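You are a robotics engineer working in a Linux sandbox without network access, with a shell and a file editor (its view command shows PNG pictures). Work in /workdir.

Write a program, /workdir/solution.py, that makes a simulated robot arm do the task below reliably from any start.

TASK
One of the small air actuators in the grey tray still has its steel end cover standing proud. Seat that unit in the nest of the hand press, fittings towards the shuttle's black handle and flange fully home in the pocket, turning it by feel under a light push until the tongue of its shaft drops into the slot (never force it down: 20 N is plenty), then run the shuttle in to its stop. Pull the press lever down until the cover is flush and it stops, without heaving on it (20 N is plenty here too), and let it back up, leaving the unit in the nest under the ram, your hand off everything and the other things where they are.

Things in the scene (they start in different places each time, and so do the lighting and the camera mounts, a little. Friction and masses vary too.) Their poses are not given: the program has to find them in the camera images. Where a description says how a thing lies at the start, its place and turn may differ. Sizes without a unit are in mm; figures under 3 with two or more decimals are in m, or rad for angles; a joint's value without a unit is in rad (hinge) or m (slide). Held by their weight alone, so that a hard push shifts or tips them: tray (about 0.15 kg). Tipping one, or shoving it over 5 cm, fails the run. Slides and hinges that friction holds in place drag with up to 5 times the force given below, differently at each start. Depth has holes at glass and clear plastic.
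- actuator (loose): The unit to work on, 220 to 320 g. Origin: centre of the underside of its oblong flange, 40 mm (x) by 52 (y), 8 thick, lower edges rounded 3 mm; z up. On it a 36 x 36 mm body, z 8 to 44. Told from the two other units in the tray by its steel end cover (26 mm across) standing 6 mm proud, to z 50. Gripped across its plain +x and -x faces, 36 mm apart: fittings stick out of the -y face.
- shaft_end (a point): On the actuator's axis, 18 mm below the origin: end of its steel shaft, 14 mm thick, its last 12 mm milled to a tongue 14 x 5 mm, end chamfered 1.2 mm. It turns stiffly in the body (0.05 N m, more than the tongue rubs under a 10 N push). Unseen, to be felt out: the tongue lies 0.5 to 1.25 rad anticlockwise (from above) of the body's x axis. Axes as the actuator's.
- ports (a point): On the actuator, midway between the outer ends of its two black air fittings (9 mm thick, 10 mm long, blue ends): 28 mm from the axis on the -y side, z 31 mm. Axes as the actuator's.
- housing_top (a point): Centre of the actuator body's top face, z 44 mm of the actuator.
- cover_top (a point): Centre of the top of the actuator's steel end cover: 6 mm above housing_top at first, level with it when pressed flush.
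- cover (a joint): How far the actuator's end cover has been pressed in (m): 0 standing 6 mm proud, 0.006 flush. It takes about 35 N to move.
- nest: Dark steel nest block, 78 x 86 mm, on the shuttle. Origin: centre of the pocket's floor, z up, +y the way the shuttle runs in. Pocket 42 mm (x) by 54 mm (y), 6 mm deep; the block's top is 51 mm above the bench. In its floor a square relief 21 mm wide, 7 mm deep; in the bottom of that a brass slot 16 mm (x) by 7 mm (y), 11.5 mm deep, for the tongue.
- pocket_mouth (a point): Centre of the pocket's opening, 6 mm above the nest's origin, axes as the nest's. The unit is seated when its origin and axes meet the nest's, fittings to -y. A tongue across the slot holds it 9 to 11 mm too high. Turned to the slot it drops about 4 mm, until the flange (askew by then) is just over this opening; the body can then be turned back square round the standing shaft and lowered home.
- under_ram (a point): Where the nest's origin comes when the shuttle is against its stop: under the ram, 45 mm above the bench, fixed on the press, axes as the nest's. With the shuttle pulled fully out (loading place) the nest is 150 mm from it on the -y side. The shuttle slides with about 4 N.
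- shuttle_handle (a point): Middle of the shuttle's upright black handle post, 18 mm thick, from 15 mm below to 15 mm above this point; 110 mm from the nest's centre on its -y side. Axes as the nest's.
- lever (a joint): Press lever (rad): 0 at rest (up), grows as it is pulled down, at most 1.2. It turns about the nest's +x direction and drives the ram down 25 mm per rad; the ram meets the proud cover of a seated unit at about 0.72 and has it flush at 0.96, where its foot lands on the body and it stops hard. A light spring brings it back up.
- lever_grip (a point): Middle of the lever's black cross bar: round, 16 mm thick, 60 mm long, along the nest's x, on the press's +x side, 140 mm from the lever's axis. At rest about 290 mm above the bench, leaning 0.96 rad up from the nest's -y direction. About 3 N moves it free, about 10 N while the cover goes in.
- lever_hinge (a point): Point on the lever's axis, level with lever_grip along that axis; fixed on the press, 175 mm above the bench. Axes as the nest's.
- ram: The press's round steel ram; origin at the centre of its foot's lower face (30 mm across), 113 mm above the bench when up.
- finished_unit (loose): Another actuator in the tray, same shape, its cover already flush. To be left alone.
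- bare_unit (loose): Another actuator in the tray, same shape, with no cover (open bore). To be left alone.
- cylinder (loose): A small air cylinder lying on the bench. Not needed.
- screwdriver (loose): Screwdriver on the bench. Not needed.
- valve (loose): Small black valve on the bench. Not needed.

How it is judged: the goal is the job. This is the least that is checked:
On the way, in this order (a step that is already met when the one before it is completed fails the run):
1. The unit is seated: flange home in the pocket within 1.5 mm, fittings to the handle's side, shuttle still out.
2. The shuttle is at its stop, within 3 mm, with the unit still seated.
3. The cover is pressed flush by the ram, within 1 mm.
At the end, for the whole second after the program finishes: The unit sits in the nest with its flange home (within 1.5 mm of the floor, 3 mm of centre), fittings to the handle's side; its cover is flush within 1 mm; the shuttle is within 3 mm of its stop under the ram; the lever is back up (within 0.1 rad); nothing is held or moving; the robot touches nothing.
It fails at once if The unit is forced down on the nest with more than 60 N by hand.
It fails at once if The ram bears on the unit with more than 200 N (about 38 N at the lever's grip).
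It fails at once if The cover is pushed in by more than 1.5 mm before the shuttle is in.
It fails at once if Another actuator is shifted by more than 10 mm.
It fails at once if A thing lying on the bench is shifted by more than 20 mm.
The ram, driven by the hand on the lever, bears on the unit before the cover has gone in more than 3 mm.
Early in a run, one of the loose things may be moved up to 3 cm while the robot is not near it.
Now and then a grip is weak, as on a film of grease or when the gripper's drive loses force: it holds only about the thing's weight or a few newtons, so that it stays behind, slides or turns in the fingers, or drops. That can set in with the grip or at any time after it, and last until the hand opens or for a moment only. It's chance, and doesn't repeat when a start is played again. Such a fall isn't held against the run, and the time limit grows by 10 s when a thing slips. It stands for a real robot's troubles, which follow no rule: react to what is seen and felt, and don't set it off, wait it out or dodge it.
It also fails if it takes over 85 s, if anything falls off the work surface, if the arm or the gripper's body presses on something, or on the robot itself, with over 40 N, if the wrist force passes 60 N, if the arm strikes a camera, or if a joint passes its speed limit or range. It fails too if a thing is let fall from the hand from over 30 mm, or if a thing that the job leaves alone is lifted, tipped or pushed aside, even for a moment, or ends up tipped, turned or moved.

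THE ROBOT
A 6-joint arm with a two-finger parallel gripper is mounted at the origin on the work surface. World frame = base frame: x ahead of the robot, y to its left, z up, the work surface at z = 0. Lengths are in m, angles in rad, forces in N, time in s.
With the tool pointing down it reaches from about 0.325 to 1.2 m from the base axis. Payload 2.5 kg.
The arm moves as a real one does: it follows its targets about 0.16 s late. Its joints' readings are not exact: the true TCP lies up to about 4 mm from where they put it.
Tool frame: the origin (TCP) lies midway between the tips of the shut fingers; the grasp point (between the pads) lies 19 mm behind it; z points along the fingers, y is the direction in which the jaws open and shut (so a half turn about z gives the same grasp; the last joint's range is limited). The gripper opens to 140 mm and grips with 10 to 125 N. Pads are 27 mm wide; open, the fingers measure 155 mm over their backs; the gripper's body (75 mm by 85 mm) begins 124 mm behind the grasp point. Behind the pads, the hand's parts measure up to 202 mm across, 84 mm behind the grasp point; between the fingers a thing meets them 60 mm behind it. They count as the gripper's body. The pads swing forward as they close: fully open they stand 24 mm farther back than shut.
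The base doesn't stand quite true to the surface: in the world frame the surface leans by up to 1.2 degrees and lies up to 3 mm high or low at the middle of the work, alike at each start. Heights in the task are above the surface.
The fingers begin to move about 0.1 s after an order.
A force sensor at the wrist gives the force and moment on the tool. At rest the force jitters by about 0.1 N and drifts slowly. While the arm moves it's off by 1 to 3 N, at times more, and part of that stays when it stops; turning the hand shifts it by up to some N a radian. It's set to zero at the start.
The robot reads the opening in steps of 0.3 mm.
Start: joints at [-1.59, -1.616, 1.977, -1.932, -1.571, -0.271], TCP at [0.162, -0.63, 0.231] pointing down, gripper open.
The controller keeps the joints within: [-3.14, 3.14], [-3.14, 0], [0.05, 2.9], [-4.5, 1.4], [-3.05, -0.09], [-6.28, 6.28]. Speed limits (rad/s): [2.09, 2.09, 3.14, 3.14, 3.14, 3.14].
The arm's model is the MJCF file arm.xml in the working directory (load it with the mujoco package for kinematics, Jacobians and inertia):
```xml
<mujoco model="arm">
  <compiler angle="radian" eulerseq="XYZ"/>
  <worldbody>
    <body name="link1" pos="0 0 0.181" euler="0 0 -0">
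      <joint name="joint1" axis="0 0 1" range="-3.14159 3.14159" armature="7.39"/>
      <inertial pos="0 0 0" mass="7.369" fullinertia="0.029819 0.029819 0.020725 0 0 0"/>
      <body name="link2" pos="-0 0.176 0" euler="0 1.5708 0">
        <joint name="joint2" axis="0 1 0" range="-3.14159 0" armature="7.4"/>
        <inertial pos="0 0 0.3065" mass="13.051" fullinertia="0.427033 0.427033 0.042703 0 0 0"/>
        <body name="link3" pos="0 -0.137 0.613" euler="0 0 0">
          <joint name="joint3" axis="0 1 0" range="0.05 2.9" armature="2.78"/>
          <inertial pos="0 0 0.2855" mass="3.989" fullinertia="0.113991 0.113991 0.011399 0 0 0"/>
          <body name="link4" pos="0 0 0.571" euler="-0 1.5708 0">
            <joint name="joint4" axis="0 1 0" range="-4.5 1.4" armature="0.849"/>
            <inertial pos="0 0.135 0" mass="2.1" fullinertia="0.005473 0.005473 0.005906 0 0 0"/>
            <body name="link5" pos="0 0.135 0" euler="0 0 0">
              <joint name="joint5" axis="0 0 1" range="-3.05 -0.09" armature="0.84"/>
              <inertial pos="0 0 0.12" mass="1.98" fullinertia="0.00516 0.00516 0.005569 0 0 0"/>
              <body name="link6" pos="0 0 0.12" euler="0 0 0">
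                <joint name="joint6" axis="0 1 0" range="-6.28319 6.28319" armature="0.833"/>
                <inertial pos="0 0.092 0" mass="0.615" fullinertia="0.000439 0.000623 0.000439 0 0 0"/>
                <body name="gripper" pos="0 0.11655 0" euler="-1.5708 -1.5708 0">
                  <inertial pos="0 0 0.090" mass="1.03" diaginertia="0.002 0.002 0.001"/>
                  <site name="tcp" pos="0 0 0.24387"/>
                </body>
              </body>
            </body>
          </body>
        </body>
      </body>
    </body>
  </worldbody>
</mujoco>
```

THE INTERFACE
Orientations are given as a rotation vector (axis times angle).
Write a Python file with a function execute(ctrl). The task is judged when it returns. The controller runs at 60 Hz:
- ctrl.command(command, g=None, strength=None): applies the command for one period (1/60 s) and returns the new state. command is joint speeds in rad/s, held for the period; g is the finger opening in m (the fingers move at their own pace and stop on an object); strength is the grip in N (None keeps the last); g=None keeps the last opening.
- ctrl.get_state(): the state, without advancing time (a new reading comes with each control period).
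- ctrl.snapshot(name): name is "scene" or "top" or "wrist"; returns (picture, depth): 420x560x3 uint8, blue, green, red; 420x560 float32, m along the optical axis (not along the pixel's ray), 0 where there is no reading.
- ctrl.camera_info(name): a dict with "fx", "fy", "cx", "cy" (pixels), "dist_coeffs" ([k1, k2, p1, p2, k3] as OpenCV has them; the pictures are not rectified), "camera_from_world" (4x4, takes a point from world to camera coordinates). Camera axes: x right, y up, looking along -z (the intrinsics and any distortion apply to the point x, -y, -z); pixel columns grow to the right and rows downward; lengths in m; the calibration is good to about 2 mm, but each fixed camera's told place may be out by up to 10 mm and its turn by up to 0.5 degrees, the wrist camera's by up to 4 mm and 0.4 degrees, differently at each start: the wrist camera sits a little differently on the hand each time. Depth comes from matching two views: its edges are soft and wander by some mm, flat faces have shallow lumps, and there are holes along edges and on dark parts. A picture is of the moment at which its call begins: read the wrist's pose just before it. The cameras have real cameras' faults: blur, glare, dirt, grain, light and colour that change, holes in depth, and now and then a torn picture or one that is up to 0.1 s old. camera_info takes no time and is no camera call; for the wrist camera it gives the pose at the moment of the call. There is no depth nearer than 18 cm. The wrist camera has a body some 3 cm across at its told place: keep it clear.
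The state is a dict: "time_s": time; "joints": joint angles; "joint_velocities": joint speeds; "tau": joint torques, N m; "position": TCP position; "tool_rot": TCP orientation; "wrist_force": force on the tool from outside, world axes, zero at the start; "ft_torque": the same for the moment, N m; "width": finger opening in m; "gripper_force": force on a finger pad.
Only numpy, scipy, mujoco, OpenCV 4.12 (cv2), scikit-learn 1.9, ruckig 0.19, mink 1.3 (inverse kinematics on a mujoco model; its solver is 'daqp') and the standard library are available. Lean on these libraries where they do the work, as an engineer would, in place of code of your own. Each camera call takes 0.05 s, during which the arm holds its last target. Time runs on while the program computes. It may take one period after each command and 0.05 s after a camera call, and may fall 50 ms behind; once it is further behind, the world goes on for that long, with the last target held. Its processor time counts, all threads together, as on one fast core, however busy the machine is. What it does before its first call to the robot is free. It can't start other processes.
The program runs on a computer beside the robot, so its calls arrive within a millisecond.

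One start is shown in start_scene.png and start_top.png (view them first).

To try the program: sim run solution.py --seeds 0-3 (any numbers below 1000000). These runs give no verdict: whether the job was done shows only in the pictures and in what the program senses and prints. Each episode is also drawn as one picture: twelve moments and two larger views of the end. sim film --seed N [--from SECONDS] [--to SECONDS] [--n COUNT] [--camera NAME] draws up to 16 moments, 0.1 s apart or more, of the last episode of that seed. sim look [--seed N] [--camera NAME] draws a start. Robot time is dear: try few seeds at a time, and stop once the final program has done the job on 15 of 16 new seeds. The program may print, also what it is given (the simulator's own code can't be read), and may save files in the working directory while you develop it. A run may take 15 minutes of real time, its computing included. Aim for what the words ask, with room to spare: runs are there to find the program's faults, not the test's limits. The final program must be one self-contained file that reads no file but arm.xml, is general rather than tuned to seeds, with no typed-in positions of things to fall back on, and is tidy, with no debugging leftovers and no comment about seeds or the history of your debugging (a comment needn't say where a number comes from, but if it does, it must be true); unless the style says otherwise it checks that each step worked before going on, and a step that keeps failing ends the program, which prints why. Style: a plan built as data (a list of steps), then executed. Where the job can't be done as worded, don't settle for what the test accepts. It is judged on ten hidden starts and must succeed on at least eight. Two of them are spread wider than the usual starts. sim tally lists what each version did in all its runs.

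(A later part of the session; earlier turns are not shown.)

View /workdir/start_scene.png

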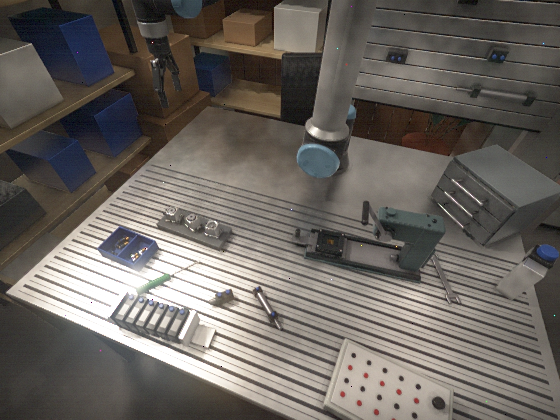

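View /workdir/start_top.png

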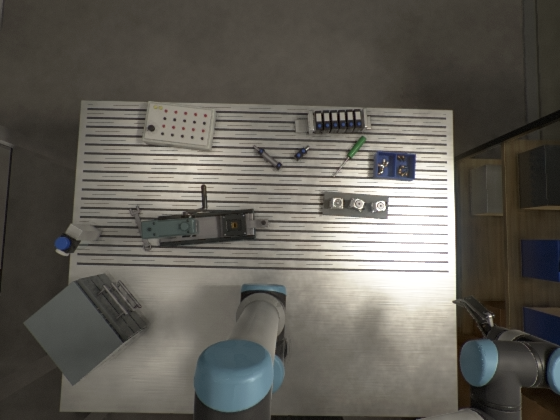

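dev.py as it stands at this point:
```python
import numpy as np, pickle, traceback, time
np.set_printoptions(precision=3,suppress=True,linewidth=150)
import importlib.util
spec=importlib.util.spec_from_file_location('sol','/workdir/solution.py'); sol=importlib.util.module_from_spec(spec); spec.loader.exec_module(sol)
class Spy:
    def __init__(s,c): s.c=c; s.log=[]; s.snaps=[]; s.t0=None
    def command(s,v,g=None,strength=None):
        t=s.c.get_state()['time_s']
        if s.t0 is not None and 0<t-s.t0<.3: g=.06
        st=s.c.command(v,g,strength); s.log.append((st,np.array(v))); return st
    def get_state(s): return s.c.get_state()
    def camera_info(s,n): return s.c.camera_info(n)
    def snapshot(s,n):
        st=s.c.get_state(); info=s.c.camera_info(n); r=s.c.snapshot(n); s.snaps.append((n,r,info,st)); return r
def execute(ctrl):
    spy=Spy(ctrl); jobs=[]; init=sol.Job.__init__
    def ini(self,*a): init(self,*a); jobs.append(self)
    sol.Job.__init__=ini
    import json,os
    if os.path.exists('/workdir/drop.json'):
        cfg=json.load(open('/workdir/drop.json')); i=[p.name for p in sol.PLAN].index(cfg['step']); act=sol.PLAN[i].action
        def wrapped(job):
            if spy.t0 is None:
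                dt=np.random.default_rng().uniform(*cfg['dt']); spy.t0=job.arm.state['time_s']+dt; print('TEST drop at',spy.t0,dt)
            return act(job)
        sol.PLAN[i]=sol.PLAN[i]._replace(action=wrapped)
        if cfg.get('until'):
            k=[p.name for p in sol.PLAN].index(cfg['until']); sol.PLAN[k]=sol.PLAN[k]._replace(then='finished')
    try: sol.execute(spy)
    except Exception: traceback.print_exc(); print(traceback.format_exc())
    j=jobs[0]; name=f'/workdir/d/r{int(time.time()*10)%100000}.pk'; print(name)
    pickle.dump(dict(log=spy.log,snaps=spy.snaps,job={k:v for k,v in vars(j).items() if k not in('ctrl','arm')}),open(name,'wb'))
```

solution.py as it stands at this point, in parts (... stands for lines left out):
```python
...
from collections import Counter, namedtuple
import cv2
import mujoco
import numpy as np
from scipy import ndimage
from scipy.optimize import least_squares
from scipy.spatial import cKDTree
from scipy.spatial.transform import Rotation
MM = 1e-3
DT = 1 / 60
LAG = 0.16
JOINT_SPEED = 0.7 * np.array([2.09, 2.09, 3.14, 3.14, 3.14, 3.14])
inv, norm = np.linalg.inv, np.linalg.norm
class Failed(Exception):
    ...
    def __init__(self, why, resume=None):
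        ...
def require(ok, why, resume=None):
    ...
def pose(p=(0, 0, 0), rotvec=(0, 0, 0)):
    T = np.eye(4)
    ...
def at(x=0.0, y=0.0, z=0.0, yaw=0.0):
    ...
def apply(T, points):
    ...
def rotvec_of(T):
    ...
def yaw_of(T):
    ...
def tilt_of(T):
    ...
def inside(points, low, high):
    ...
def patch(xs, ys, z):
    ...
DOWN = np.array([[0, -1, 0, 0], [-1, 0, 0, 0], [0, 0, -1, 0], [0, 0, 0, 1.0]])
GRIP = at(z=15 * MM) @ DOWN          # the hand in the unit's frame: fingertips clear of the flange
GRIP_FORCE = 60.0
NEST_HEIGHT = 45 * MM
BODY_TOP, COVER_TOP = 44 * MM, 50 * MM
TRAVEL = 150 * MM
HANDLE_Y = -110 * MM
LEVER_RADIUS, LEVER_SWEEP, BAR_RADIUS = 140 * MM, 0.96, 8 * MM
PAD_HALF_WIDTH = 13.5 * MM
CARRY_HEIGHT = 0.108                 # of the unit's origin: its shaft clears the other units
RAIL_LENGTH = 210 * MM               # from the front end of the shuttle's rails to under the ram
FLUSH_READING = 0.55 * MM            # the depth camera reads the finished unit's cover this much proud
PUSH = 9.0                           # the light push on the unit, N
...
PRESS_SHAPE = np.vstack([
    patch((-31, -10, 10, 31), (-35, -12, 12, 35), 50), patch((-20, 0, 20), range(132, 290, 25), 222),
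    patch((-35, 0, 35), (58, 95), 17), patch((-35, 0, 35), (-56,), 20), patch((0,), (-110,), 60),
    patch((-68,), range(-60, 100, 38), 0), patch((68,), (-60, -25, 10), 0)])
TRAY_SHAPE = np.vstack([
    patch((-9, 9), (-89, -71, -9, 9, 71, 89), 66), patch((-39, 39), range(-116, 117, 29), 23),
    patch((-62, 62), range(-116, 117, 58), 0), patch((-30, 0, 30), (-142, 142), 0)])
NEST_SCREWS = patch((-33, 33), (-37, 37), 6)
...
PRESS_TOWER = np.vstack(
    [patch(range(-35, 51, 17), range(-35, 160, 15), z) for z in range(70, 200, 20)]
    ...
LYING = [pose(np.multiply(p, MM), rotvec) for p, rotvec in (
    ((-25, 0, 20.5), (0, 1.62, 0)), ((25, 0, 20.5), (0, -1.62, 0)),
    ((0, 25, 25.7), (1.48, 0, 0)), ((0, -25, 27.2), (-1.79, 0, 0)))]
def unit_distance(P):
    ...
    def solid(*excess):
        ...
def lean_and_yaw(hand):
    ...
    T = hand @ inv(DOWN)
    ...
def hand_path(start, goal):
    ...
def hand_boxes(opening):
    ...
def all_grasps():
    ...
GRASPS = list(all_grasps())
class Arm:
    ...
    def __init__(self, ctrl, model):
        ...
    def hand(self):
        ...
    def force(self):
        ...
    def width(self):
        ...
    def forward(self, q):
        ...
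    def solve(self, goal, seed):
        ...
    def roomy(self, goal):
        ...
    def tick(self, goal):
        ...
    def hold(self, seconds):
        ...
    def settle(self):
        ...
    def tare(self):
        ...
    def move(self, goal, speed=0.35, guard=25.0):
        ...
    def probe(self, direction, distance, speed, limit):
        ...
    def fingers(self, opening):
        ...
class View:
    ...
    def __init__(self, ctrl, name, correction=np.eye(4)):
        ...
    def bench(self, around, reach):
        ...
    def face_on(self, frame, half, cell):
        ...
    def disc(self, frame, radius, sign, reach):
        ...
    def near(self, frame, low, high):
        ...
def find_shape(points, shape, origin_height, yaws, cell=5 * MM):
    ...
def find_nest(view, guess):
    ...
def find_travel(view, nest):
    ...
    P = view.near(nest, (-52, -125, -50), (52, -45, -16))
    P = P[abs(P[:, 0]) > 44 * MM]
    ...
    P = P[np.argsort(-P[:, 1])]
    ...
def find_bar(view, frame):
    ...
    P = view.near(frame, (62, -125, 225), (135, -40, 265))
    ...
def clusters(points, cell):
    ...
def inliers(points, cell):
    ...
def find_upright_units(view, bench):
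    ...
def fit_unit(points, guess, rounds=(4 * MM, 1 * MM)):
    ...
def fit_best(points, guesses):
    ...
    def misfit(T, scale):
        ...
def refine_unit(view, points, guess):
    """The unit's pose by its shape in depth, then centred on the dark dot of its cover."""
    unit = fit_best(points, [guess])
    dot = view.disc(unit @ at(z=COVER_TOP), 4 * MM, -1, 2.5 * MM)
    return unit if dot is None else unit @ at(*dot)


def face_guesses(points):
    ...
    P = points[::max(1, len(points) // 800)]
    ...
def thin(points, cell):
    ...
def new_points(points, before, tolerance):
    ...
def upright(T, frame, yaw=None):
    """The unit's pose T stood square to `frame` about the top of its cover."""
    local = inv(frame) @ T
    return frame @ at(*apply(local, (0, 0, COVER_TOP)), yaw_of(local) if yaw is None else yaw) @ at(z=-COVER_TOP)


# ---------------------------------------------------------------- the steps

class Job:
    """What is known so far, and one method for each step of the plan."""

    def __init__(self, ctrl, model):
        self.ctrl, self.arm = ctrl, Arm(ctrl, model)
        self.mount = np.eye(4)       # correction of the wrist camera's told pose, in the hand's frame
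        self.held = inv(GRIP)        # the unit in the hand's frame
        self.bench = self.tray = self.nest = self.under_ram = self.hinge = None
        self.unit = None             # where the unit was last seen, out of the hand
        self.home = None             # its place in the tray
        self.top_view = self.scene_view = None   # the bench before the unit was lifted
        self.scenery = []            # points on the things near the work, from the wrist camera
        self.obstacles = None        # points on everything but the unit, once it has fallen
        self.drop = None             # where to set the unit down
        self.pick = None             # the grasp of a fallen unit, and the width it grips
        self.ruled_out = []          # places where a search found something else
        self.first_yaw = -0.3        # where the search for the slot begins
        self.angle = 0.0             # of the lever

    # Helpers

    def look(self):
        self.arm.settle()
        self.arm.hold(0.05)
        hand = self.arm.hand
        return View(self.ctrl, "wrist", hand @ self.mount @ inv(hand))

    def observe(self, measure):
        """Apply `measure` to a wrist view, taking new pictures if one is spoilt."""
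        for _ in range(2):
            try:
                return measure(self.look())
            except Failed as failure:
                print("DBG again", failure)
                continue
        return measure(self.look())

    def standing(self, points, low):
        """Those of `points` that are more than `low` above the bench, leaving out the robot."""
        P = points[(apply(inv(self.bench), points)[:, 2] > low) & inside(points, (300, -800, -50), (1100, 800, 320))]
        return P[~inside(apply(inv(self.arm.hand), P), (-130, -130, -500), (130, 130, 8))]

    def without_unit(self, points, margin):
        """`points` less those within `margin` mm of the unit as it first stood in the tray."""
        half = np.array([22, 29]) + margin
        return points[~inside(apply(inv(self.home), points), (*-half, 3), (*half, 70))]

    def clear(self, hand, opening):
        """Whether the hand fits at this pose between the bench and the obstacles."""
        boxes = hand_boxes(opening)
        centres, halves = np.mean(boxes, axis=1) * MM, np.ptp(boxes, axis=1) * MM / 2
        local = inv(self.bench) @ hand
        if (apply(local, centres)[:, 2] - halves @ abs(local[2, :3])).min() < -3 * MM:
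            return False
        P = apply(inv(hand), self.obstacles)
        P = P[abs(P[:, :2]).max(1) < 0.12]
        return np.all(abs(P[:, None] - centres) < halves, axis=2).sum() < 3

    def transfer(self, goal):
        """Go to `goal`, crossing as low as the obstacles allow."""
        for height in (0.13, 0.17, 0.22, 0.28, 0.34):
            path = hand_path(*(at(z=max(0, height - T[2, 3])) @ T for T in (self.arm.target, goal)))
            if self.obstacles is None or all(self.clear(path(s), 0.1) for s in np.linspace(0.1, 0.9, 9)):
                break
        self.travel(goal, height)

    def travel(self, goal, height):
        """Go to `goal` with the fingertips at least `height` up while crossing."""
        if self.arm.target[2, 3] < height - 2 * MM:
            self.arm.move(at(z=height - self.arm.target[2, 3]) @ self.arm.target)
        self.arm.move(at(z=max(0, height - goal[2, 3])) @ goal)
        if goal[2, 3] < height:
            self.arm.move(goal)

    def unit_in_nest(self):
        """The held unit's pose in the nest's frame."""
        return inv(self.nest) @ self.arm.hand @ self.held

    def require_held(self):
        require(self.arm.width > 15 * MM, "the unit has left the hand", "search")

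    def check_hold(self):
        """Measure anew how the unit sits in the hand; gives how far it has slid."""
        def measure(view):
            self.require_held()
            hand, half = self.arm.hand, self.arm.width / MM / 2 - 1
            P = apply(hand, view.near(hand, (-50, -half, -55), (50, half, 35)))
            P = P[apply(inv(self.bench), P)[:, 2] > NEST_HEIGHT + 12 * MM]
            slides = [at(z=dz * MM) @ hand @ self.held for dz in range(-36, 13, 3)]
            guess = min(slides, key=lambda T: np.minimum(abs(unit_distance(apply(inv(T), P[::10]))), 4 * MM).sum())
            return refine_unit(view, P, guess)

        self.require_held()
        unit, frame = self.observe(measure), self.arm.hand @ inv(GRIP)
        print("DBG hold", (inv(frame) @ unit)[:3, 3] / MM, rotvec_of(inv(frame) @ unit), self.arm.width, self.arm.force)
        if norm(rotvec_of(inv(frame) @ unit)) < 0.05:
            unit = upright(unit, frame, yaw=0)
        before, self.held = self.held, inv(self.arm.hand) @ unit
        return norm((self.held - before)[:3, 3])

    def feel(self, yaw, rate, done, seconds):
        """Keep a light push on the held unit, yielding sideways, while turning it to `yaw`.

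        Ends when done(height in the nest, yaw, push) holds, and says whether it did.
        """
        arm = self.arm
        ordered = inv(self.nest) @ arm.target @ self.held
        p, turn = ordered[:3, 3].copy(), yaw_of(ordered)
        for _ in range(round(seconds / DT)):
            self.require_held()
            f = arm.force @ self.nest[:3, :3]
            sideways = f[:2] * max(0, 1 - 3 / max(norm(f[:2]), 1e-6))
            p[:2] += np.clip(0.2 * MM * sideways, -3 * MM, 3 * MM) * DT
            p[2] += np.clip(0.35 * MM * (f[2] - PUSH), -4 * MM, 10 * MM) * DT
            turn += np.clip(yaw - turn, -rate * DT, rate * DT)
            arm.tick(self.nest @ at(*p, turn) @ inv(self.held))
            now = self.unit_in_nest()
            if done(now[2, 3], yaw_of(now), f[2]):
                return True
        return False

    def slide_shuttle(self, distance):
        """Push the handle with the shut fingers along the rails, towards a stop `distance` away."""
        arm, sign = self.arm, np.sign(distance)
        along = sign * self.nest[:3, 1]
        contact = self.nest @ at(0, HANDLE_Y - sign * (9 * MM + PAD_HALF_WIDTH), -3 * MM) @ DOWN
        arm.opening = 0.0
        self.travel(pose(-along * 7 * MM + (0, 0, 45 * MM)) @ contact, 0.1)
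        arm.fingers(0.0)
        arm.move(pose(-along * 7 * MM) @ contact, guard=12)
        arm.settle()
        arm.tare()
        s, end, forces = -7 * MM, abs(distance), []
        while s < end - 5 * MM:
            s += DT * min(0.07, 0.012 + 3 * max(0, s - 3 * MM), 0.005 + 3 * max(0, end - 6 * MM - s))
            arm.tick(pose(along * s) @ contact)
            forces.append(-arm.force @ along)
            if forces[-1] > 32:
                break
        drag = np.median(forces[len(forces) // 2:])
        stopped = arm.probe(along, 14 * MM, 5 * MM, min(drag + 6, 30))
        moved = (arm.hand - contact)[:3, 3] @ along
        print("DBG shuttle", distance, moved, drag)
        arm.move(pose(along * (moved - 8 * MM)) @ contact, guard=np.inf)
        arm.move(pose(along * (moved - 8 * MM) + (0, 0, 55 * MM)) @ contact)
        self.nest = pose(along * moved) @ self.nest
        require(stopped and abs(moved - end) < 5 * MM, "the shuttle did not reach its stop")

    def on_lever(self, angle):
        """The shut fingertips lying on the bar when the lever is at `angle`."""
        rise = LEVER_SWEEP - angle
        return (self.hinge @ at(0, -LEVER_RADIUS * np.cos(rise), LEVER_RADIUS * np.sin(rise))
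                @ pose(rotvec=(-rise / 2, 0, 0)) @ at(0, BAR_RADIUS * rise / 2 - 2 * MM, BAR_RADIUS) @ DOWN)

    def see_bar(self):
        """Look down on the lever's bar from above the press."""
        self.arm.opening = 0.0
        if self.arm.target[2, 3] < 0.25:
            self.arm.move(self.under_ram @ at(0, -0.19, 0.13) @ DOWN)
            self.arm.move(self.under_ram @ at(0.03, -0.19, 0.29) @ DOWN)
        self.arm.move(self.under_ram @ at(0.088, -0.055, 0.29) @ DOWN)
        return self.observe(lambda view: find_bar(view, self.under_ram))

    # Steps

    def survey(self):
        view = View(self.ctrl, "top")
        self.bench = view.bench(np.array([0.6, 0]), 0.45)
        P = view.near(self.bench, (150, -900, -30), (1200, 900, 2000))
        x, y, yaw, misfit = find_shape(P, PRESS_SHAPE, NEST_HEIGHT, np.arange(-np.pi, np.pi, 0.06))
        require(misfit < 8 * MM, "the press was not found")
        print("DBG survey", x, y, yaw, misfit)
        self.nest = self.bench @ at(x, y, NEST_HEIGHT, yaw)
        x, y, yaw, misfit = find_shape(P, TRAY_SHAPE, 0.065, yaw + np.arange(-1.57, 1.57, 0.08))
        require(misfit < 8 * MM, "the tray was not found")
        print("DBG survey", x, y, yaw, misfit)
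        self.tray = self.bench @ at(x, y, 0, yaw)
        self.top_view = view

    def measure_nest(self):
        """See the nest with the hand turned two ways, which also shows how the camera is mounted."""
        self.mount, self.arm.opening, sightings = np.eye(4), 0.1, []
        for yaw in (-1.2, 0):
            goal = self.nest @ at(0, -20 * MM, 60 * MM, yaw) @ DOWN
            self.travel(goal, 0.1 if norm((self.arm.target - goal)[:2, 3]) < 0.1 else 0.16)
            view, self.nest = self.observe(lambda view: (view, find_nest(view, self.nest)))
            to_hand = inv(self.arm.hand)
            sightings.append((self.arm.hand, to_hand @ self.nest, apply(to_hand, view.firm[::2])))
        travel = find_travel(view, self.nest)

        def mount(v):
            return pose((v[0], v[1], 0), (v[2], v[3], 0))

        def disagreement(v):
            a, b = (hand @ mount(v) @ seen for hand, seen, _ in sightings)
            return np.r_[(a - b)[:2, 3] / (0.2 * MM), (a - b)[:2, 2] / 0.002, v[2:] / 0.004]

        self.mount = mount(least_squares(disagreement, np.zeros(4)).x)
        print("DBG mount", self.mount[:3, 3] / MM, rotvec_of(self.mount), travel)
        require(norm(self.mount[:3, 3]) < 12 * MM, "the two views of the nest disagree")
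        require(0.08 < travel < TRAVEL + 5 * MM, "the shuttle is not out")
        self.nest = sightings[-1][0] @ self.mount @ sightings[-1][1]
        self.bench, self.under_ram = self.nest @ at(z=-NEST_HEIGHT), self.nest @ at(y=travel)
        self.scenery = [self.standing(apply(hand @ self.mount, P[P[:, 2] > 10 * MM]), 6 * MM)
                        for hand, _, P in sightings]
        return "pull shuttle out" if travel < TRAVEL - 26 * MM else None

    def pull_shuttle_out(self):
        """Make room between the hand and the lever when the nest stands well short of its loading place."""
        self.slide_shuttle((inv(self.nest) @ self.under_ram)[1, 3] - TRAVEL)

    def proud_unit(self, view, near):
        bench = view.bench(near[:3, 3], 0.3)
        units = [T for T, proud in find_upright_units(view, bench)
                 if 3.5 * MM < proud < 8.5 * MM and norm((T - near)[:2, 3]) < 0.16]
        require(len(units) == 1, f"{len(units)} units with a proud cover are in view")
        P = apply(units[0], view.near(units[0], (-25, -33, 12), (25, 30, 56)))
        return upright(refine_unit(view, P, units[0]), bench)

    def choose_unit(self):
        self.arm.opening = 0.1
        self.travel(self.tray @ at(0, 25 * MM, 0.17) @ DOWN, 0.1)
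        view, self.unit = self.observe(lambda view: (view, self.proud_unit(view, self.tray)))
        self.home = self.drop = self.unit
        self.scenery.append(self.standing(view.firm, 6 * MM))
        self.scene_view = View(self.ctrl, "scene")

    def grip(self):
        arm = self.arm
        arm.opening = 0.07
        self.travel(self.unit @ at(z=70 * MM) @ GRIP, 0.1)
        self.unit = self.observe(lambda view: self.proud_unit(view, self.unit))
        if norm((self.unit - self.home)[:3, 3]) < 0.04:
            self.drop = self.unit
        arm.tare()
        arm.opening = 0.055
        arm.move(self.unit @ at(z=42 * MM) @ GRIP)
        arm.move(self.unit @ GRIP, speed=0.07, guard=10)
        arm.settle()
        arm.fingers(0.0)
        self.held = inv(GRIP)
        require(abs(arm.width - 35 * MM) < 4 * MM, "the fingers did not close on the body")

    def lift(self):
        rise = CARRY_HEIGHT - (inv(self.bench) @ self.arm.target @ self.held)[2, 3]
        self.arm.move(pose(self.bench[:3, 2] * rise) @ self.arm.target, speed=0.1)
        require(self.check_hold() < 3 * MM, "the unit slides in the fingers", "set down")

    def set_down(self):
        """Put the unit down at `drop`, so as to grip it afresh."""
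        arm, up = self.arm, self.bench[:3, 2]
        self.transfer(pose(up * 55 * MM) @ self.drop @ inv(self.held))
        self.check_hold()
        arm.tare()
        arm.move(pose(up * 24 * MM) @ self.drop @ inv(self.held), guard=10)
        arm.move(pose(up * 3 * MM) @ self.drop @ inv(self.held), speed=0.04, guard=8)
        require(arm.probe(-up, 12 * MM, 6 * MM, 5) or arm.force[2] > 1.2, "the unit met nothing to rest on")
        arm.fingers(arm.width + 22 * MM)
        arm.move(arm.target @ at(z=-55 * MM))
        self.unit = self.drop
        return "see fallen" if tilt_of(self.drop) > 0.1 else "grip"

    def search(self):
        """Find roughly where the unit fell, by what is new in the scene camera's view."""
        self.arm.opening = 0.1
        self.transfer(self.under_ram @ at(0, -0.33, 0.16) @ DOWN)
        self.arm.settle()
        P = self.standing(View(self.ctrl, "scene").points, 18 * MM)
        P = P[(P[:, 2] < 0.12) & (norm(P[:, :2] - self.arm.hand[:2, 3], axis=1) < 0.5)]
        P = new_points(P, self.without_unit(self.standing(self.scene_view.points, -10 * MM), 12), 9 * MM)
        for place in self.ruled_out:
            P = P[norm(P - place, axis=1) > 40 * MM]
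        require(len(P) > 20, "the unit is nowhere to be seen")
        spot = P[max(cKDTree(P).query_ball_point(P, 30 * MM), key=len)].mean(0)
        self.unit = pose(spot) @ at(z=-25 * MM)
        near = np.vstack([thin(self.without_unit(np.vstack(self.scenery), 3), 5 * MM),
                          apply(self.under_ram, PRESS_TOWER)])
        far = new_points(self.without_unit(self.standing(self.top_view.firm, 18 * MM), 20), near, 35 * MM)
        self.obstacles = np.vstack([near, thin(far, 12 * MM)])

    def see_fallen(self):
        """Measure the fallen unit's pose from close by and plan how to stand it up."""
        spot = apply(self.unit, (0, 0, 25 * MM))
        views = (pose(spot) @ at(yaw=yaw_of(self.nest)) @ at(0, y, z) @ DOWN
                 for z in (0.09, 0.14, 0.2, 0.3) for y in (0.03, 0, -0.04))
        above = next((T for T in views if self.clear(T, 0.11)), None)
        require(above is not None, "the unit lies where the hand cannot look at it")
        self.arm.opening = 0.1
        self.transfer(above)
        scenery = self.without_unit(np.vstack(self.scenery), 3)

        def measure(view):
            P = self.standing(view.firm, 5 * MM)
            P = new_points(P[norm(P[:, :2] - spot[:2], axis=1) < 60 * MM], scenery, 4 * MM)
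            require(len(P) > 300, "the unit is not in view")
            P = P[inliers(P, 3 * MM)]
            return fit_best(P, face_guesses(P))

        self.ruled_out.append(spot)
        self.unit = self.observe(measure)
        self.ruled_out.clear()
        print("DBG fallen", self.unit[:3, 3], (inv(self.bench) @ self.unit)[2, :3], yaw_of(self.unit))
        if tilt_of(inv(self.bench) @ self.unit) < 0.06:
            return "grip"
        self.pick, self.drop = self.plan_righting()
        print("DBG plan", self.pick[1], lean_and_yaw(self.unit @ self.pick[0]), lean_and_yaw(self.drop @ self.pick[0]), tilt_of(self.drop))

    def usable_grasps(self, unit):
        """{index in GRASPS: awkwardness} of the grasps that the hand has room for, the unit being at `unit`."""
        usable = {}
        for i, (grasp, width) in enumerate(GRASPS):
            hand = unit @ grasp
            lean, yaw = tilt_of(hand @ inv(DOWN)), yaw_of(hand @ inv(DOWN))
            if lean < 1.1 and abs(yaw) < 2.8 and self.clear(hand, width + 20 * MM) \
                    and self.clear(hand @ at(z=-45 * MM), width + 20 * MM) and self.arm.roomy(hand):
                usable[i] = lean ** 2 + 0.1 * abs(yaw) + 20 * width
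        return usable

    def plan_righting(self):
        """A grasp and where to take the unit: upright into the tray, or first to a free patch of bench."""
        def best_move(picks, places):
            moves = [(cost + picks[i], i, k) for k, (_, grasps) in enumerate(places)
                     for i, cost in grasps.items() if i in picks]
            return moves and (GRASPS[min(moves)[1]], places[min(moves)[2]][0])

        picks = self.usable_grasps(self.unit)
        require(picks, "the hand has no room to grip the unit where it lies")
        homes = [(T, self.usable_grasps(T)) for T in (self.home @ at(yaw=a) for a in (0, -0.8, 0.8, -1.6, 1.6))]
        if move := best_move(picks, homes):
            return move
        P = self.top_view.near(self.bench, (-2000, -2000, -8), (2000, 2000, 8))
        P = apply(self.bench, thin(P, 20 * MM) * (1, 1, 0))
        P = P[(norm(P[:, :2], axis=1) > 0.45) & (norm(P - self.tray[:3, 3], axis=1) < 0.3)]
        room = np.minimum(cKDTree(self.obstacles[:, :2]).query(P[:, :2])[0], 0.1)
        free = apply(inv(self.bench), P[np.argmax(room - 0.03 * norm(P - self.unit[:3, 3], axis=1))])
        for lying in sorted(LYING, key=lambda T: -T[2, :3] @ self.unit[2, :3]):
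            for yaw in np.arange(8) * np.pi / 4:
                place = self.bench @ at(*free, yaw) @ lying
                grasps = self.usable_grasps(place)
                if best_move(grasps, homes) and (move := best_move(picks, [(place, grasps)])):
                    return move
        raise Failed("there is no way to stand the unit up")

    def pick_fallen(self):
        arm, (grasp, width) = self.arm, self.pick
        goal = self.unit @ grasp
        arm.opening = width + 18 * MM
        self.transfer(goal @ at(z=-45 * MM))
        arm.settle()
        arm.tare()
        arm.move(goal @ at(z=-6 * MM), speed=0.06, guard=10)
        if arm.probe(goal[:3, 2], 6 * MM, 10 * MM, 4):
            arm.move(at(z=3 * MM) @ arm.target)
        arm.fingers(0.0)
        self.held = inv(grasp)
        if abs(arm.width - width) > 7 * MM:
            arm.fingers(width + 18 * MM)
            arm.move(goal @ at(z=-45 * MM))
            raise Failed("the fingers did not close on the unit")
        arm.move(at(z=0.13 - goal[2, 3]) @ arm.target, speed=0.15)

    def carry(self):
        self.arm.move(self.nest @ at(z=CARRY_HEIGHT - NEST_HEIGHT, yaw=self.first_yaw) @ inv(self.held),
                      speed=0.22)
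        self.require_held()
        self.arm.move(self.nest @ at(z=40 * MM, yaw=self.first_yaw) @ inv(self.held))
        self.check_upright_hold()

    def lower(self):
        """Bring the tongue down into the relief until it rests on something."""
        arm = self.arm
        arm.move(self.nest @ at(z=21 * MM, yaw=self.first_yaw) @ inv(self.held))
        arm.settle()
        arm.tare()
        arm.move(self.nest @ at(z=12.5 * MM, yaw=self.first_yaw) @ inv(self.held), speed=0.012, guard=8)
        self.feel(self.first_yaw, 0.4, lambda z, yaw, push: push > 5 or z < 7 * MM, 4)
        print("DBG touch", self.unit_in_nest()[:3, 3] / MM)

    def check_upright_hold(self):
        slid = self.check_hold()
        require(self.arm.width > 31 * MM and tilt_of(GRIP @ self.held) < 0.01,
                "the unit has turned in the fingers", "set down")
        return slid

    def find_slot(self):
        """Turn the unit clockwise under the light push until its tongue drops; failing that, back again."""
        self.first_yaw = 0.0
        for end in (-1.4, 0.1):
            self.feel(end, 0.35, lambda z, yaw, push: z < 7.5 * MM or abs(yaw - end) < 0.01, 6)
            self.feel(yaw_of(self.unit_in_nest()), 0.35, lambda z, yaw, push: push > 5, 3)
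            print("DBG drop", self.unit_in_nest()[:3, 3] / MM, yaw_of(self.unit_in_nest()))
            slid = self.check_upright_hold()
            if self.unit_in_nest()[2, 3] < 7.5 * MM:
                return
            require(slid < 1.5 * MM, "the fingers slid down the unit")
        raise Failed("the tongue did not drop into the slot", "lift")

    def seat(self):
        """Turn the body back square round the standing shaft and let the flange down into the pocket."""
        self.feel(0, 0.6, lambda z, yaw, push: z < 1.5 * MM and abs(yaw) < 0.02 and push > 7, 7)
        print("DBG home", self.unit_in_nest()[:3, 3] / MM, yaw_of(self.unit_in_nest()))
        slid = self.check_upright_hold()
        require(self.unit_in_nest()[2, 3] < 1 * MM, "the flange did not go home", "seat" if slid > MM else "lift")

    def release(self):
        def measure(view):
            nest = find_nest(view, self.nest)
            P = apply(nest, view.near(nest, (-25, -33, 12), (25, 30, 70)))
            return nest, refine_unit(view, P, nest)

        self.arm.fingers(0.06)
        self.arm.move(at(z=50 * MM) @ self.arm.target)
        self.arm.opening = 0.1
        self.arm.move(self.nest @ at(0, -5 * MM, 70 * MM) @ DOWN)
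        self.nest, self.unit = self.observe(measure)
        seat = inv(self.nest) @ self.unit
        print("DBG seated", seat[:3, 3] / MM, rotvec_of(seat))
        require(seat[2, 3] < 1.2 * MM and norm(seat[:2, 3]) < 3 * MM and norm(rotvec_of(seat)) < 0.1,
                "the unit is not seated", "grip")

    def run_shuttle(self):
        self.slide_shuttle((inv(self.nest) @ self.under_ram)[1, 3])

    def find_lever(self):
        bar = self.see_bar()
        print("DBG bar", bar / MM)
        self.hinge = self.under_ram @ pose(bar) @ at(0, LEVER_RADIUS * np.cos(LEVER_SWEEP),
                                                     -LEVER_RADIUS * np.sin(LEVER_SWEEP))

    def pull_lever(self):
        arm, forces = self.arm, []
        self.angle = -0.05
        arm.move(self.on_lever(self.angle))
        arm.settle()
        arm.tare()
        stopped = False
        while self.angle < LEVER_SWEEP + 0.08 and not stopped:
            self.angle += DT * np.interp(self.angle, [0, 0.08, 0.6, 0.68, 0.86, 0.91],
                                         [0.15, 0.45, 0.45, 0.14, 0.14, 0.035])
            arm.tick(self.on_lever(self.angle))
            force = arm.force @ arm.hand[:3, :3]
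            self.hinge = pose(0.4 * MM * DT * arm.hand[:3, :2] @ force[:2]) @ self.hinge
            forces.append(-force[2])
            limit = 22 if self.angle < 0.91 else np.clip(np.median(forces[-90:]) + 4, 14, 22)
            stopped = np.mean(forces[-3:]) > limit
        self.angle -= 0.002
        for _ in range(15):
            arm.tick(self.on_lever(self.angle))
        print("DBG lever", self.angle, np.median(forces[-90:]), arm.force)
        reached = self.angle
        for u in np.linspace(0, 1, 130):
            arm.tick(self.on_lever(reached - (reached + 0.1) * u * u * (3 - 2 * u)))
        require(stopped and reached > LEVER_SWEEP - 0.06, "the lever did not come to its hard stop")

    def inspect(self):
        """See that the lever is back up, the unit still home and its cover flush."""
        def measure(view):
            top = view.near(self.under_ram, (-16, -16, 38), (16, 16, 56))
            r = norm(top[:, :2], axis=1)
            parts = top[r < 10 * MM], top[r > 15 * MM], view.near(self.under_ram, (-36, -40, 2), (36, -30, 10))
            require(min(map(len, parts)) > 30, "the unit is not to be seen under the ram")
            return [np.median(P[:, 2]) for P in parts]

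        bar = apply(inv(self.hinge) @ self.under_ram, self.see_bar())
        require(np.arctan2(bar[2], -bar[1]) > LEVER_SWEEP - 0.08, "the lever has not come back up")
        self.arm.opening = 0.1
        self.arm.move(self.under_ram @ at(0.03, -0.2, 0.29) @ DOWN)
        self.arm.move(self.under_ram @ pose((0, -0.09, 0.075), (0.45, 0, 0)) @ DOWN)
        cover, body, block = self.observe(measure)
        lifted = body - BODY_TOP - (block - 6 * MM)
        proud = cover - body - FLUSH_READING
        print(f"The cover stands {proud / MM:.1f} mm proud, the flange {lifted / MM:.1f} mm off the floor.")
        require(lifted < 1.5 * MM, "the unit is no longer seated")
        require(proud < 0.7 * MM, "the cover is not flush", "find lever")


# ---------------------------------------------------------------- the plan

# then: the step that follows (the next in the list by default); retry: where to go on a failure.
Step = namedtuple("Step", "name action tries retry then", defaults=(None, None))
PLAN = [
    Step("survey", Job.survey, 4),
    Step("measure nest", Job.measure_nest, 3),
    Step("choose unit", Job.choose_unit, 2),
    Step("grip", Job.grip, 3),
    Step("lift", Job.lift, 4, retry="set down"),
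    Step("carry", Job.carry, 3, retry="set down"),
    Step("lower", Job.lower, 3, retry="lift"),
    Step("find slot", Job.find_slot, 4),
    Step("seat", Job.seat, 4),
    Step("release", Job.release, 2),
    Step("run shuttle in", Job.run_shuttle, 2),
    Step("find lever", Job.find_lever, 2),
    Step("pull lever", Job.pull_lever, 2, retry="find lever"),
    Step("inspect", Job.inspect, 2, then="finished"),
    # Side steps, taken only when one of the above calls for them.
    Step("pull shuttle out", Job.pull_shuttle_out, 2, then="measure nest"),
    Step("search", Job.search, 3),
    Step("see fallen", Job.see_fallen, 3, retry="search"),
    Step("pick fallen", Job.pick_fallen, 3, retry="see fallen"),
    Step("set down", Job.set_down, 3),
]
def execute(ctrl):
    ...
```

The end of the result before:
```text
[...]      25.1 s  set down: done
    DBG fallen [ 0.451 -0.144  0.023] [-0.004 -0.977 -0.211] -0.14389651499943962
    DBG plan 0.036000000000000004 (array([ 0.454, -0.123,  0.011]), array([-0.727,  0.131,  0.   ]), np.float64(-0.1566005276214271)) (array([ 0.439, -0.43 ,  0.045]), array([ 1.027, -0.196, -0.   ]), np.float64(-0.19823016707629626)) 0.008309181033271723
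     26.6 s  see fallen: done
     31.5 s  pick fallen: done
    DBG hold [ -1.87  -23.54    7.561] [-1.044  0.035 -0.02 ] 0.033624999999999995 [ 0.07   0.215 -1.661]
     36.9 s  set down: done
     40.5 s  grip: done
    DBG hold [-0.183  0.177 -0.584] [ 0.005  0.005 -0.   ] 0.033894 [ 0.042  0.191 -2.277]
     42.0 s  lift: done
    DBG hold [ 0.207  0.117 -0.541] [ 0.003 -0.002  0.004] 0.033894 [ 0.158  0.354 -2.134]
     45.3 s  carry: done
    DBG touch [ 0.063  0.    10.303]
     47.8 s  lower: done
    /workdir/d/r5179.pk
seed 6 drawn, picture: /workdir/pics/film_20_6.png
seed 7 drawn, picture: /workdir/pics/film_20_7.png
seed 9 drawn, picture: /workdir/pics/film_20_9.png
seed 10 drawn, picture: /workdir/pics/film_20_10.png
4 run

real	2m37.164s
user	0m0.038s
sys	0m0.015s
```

```bash
cd /workdir; python - <<'E'
exec(open('ed.py').read())
between('        def best_move','        picks = self','''        def moves(picks, places):
            return [(picks[i] + cost, i, place) for place, grasps in places for i, cost in grasps.items() if i in picks]

''')
between('        if move := best_move','        P = self.top_view.near','''        options = moves(picks, homes)
        for lying in sorted(LYING, key=lambda T: -T[2, :3] @ self.unit[2, :3]):
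            if options:
                break
            for place in (self.free_patch() @ at(yaw=k * np.pi / 4) @ lying for k in range(8)):
                grasps = self.usable_grasps(place)
                onward = min((cost for cost, _, _ in moves(grasps, homes)), default=None)
                if onward is not None:
                    options += [(cost + 2 * onward, i, T) for cost, i, T in moves(picks, [(place, grasps)])]
        require(options, "there is no way to stand the unit up")
        _, i, place = min(options, key=lambda option: option[0])
        return GRASPS[i], place

    def free_patch(self):
        """A place on the bench near the tray with room all round."""
''')
between('        free = apply(inv(self.bench), P[np','    def pick_fallen','''        best = P[np.argmax(room - 0.03 * norm(P - self.unit[:3, 3], axis=1))]
        return self.bench @ pose(apply(inv(self.bench), best))

''')
rep('''            for place in (self.free_patch() @ at''','''            free = self.free_patch()
            for place in (free @ at''')
rep('''        arm.move(at(z=0.13 - goal[2, 3]) @ arm.target, speed=0.15)
''','''        arm.move(at(z=0.13 - goal[2, 3]) @ arm.target, speed=0.15)
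        arm.hold(LAG)
        require(arm.width > 15 * MM, "the unit stayed behind")
''')
rep("s += DT * min(0.07,","s += DT * min(0.09,")
save()
d=open('dev.py').read()
d=d.replace("sol=importlib.util.module_from_spec(spec);","sol=importlib.util.module_from_spec(spec); import sys; sys.modules['sol']=sol;").replace("not in('ctrl','arm')","not in('ctrl','arm','top_view','scene_view')")
d=d.replace("        if s.t0 is not None and 0<t-s.t0<.3: g=.06","""        if s.t0 is not None and s.loose and t>s.t0:
            if g>.03: s.t0=1e9
            else: g=s.loose
        elif s.t0 is not None and 0<t-s.t0<.3: g=.06""").replace("s.t0=None","s.t0=None; s.loose=0").replace("        def wrapped","        spy.loose=cfg.get('loose',0)\n        def wrapped")
open('dev.py','w').write(d)
E
F="DBG survey\|DBG mount\|DBG fit\|survey: d\|nest: d\|choose unit: d\|drawn"
echo '{"step":"find slot","dt":[0.0,1.0],"loose":0.0354,"until":"release"}' > drop.json; sim run dev.py --seeds 11,12 2>&1 | grep -v "$F"
echo '{"step":"lower","dt":[0.0,0.8],"until":"release"}' > drop.json; sim run dev.py --seeds 13,14 2>&1 | grep -v "$F"
```

```text
seed 11: ran (25.91 s, 0.14 s of it while the program computed)
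  peaks (forces smoothed over 0.04 s; joint_speed as a share of its limit): {'wrist_N': 11.38, 'joint_speed': 0.65}
  printed:
     10.0 s  grip: done
    DBG hold [-0.204 -0.    -0.304] [ 0.005  0.005 -0.001] 0.033894 [ 0.     0.094 -2.953]
     11.6 s  lift: done
    DBG hold [-0.107 -0.108 -0.348] [ 0.003  0.004 -0.006] 0.033894 [-0.418  0.294 -2.853]
     13.7 s  carry: done
    DBG touch [ 0.051 -0.003 10.267]
     16.4 s  lower: done
    TEST drop at 17.29713143163726 0.9221314316372601
    DBG drop [0.001 0.002 5.719] -0.7365673245461903
    DBG hold [-0.004  0.154 -0.054] [0.006 0.004 0.007] 0.035508 [-2.021  0.431  9.658]
     19.1 s  find slot: done
    DBG home [ 0.122 -0.02   0.019] -2.167219548038344e-05
    DBG hold [-0.298 -0.015 -0.005] [0.003 0.007 0.007] 0.035508 [-2.839  0.087 10.678]
     23.2 s  seat: done
    DBG seated [ 0.437 -0.531  0.055] [-0.013  0.003 -0.024]
     24.6 s  release: done
    /workdir/d/r6493.pk
seed 12: ran (27.46 s, 0.12 s of it while the program computed)
  peaks (forces smoothed over 0.04 s; joint_speed as a share of its limit): {'wrist_N': 10.74, 'joint_speed': 0.67}
  printed:
     10.7 s  grip: done
    DBG hold [-0.26   0.089 -0.427] [-0.002  0.001  0.005] 0.033624999999999995 [ 0.013 -0.025 -3.117]
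     12.2 s  lift: done
    DBG hold [-0.327  0.143 -0.449] [-0.     0.004 -0.01 ] 0.033624999999999995 [ 0.089  0.075 -2.93 ]
     15.9 s  carry: done
    DBG touch [0.048 0.077 9.608]
     18.7 s  lower: done
    TEST drop at 19.350493477859967 0.6254934778599665
    DBG drop [-0.003  0.001  5.584] -0.5498165565430571
    DBG hold [-0.252 -0.131 -0.119] [-0.007  0.003 -0.006] 0.035508 [-1.643  0.296  9.   ]
     21.0 s  find slot: done
    DBG home [ 0.098  0.172 -0.084] 4.898625092856349e-05
    DBG hold [ 0.022 -0.201 -0.095] [-0.006 -0.003 -0.004] 0.035508 [-2.691  1.742 10.33 ]
     24.7 s  seat: done
    DBG seated [0.74  0.379 0.007] [ 0.004 -0.003  0.001]
     26.1 s  release: done
    /workdir/d/r6524.pk
2 run
seed 13: ran (41.13 s, 0.14 s of it while the program computed)
  peaks (forces smoothed over 0.04 s; joint_speed as a share of its limit): {'wrist_N': 41.03, 'joint_speed': 0.66}
  printed:
     10.4 s  grip: done
    DBG hold [ 0.318  0.559 -0.631] [ 0.007 -0.003 -0.006] 0.033624999999999995 [-0.215 -0.165 -2.619]
     11.9 s  lift: done
    DBG hold [-0.098  0.187 -0.544] [ 0.003  0.005 -0.011] 0.033624999999999995 [-0.177  0.069 -2.374]
     14.3 s  carry: done
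    TEST drop at 14.424031038658427 0.11573103865842871
     15.7 s  lower: failed, the hand met something in its way
    DBG hold [  0.113  -0.354 -16.935] [-0.004  0.003 -0.473] 0.041963999999999994 [  6.111   0.187 -20.636]
     16.8 s  lift: failed, the unit slides in the fingers
    DBG hold [  0.509  -0.114 -16.865] [ 0.005 -0.008 -0.466] 0.041963999999999994 [  5.847  -0.643 -20.544]
     21.8 s  set down: done
     24.6 s  grip: done
    DBG hold [-0.195  0.044 -0.523] [ 0.002  0.004 -0.016] 0.033624999999999995 [-0.072 -0.082 -2.153]
     26.1 s  lift: done
    DBG hold [ 0.425  0.316 -0.472] [ 0.006 -0.003 -0.029] 0.033624999999999995 [ 0.003  0.14  -2.002]
     28.5 s  carry: done
    DBG touch [ 0.068  0.004 10.373]
     31.0 s  lower: done
    DBG drop [-0.023  0.002  5.919] -0.8301201807621774
    DBG hold [-0.045 -0.212 -0.535] [-0.003  0.003 -0.008] 0.033624999999999995 [-2.369  0.463 10.344]
     33.9 s  find slot: done
    DBG home [-0.087 -0.164 -0.137] -0.0001036340491683794
    DBG hold [-0.021  0.025 -0.473] [ 0.001  0.001 -0.019] 0.033624999999999995 [-4.932 -3.397 12.273]
     38.3 s  seat: done
    DBG seated [-0.363  0.02  -0.017] [ 0.003  0.007 -0.022]
     39.7 s  release: done
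    /workdir/d/r7411.pk
seed 14: ran (42.16 s, 0.21 s of it while the program computed)
  peaks (forces smoothed over 0.04 s; joint_speed as a share of its limit): {'wrist_N': 12.78, 'joint_speed': 0.66}
  printed:
      9.7 s  grip: done
    DBG hold [-0.47  -0.258 -0.83 ] [ 0.001  0.009 -0.003] 0.033624999999999995 [-0.098  0.022 -2.704]
     11.3 s  lift: done
    DBG hold [-0.205  0.348 -0.748] [0.007 0.005 0.   ] 0.033624999999999995 [-0.099 -0.161 -2.636]
     14.3 s  carry: done
    TEST drop at 15.079836575516543 0.7381365755165431
     15.7 s  lower: failed, the hand met something in its way
    DBG hold [ -0.092  -1.022 -11.093] [0.086 0.005 0.01 ] 0.032818 [ 0.025 -0.219 -2.776]
     16.9 s  lift: failed, the unit slides in the fingers
    DBG hold [ -1.097  -1.323 -11.088] [0.085 0.022 0.002] 0.032818 [-0.122 -0.051 -2.737]
     21.8 s  set down: done
     24.3 s  grip: done
    DBG hold [ 0.049  0.044 -0.712] [ 0.004  0.001 -0.003] 0.033624999999999995 [-0.212  0.007 -2.709]
     25.8 s  lift: done
    DBG hold [-0.062 -0.044 -0.806] [-0.003  0.001 -0.014] 0.033624999999999995 [-0.129 -0.038 -2.367]
     28.9 s  carry: done
    DBG touch [ 0.006 -0.005 10.144]
     31.5 s  lower: done
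    DBG drop [-0.043  0.022  5.451] -0.9289787722379974
    DBG hold [-0.301  0.053 -0.722] [0.    0.005 0.007] 0.033624999999999995 [-3.323  1.327 11.093]
     34.9 s  find slot: done
    DBG home [-0.127  0.135 -0.459] 1.213660298739491e-05
    DBG hold [ 0.422  0.222 -0.725] [-0.    -0.008 -0.011] 0.033624999999999995 [-4.522  2.936 13.233]
     39.3 s  seat: done
    DBG seated [ 0.695  0.026 -0.134] [-0.    -0.005 -0.016]
     40.7 s  release: done
    /workdir/d/r7445.pk
2 run
```

```bash
cd /workdir; python - <<'E'
exec(open('ed.py').read())
rep('''        arm.move(self.nest @ at(z=21 * MM, yaw=self.first_yaw) @ inv(self.held))
        arm.settle()
        arm.tare()
        arm.move(self.nest @ at(z=12.5 * MM, yaw=self.first_yaw) @ inv(self.held), speed=0.012, guard=8)
''','''        arm.tare()
        for height, speed in ((21 * MM, 0.035), (12 * MM, 0.012)):
            arm.move(self.nest @ at(z=height, yaw=self.first_yaw) @ inv(self.held), speed, guard=7)
''')
rep('for yaw in (-1.2, 0):','for yaw in (-1.0, 0):')
rep('at(0, -20 * MM, 60 * MM, yaw)','at(0, -24 * MM, 60 * MM, yaw)')
rep('4 * MM, -1, 2.5 * MM)','4 * MM, -1, 1.6 * MM)')
rep('''into the slot", "lift")''','''into the slot", "start over")''')
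rep('''        return "see fallen" if tilt_of(self.drop) > 0.1 else "grip"''','''        return "see fallen" if tilt_of(self.drop) > 0.1 else None''')
rep('''    Step("set down", Job.set_down, 3),
''','''    Step("set down", Job.set_down, 3, then="grip"),
    Step("start over", Job.set_down, 2, then="measure nest"),
''')
rep('''self.slide_shuttle((inv(self.nest) @ self.under_ram)[1, 3])
''','''self.slide_shuttle(max((inv(self.nest) @ self.under_ram)[1, 3], 1 * MM))
''')
rep('min(drag + 6, 30)','np.clip(drag + 6, 10, 30)')
save()
d=open('dev.py').read()
d=d.replace("        def wrapped","""        if cfg.get('pull'):
            k=[p.name for p in sol.PLAN].index('measure nest'); seen=[]
            def mn(job):
                r=sol.Job.measure_nest(job); seen.append(1); return 'pull shuttle out' if len(seen)==1 else r
            sol.PLAN[k]=sol.PLAN[k]._replace(action=mn)
        def wrapped""")
open('dev.py','w').write(d)
E
F="DBG survey\|DBG fit\|survey: d\|choose unit: d\|drawn"
echo '{"step":"lower","dt":[1.6,2.4],"loose":0.0364,"pull":1}' > drop.json; sim run dev.py --seeds 4 2>&1 | grep -v "$F"
echo '{"step":"find slot","dt":[0.0,0.6],"loose":0.0364,"until":"release"}' > drop.json; sim run dev.py --seeds 15,16 2>&1 | grep -v "$F"
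```

```text
seed 4: ran (59.62 s, 0.18 s of it while the program computed)
  peaks (forces smoothed over 0.04 s; joint_speed as a share of its limit): {'wrist_N': 17.42, 'joint_speed': 0.65}
  printed:
    DBG mount [ 0.649 -0.515  0.   ] [-0.     0.002  0.   ] 0.1319694757693643
      5.5 s  measure nest: done
    DBG shuttle -0.018030524230635697 0.018976549881258194 4.131447053223944
     11.3 s  pull shuttle out: done
    DBG mount [ 0.455 -0.449  0.   ] [-0.001  0.002  0.   ] 0.15075110616741266
     14.7 s  measure nest: done
     19.0 s  grip: done
    DBG hold [ 0.131 -0.076 -0.16 ] [ 0.002 -0.003 -0.004] 0.033894 [ 0.154 -0.072 -3.016]
     20.6 s  lift: done
    DBG hold [-0.14  -0.188 -0.18 ] [-0.003  0.    -0.001] 0.033894 [ 0.184  0.113 -2.76 ]
     23.2 s  carry: done
    TEST drop at 25.188976068942367 1.988976068942366
    DBG touch [ 0.022 -0.002  6.977]
     26.9 s  lower: done
    DBG drop [0.054 0.016 4.709] -0.3000057392991463
    DBG hold [-0.286 -0.211  5.282] [ 0.012  0.005 -0.005] 0.036315 [-1.146  0.904  6.337]
     28.4 s  find slot: failed, the fingers slid down the unit
    DBG drop [ 0.014 -0.784  7.38 ] -0.8109660052835829
    DBG hold [-0.218  0.035  4.461] [0.001 0.004 0.025] 0.036315 [0.304 0.648 3.748]
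     30.4 s  find slot: done
    DBG home [ 0.449 -0.272 -0.623] -3.241442363582575e-05
    DBG hold [-0.166  0.366  5.326] [ 0.001  0.    -0.008] 0.036315 [-5.243  0.643 13.591]
     34.7 s  seat: done
    DBG seated [0.563 0.217 0.263] [-0.     0.005 -0.011]
     36.1 s  release: done
    DBG shuttle 0.15088870774164517 0.15043772339009792 4.049721811014203
     43.6 s  run shuttle in: done
    DBG bar [ 87.68  -79.99  244.158]
     45.9 s  find lever: done
    DBG lever 0.957577986848866 9.386121212095123 [-3.13   1.142 16.794]
     55.0 s  pull lever: done
    The cover stands -0.3 mm proud, the flange 0.4 mm off the floor.
     58.2 s  inspect: done
    /workdir/d/r9127.pk
1 run
seed 15: ran (47.45 s, 0.2 s of it while the program computed)
  peaks (forces smoothed over 0.04 s; joint_speed as a share of its limit): {'wrist_N': 11.5, 'joint_speed': 0.65}
  printed:
    DBG mount [1.046 3.389 0.   ] [-0.002  0.005  0.   ] 0.14346069986865198
      5.8 s  measure nest: done
     10.3 s  grip: done
    DBG hold [-0.119  0.142 -3.15 ] [0.003 0.003 0.004] 0.033087 [ 0.003 -0.293 -2.482]
     11.8 s  lift: failed, the unit slides in the fingers
    DBG hold [-0.039  0.299 -3.081] [0.008 0.001 0.01 ] 0.033087 [ 0.038 -0.2   -2.294]
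     15.7 s  set down: done
     18.1 s  grip: done
    DBG hold [ 0.019  0.169 -3.138] [ 0.004 -0.    -0.014] 0.033087 [-0.303 -0.04  -2.353]
     19.6 s  lift: failed, the unit slides in the fingers
    DBG hold [ 0.073 -0.034 -3.121] [ 0.003 -0.001  0.013] 0.033087 [-0.06  -0.371 -1.895]
     23.4 s  set down: done
     25.8 s  grip: done
    DBG hold [ 0.093  0.106 -0.372] [ 0.001 -0.    -0.009] 0.033624999999999995 [ 0.065 -0.007 -2.133]
     27.3 s  lift: done
    DBG hold [ 0.042  0.054 -0.502] [-0.003 -0.    -0.002] 0.033624999999999995 [ 0.039 -0.223 -1.937]
     30.4 s  carry: done
    DBG touch [0.099 0.093 9.697]
     32.8 s  lower: done
    TEST drop at 33.36038625244467 0.5270862524446672
    DBG drop [0.022 0.    0.481] -0.648878718835158
    DBG hold [0.288 0.221 5.29 ] [-0.004 -0.004  0.008] 0.036315 [ 0.055 -0.302  2.505]
     37.2 s  find slot: done
    DBG home [ 0.138  0.16  -5.16 ] 2.9865744931165194e-05
    DBG hold [ 0.146  0.287 10.557] [-0.    -0.002 -0.005] 0.036315 [-2.468  0.856  6.164]
     44.5 s  seat: done
    DBG seated [0.484 0.374 0.205] [ 0.007 -0.005 -0.013]
     46.0 s  release: done
    /workdir/d/r10154.pk
seed 16: ran (24.87 s, 0.12 s of it while the program computed)
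  peaks (forces smoothed over 0.04 s; joint_speed as a share of its limit): {'wrist_N': 13.14, 'joint_speed': 0.66}
  printed:
    DBG mount [3.381 0.18  0.   ] [0.002 0.002 0.   ] 0.14750173563168845
      4.9 s  measure nest: done
      9.4 s  grip: done
    DBG hold [-0.123  0.232 -0.538] [ 0.002 -0.001  0.013] 0.033624999999999995 [ 0.111  0.073 -3.181]
     10.9 s  lift: done
    DBG hold [ 0.054  0.426 -0.552] [ 0.003 -0.003  0.003] 0.033624999999999995 [-0.776  0.171 -2.917]
     13.4 s  carry: done
    DBG touch [-0.039  0.011 10.647]
     15.4 s  lower: done
    TEST drop at 15.822104831300368 0.41380483130036877
    DBG drop [ 0.078 -0.033  6.584] -0.9006416788480941
    DBG hold [ 0.444  0.339 -1.022] [-0.002 -0.011  0.   ] 0.036315 [-1.264  0.767  5.795]
     18.0 s  find slot: done
    DBG home [ 0.119  0.069 -0.185] -5.1124274858512375e-05
    DBG hold [-0.327  0.486 -0.686] [-0.002  0.004 -0.012] 0.036315 [-2.808 -0.113  8.132]
     22.1 s  seat: done
    DBG seated [0.8   0.116 0.117] [-0.005 -0.009 -0.028]
     23.5 s  release: done
    /workdir/d/r9671.pk
2 run
```

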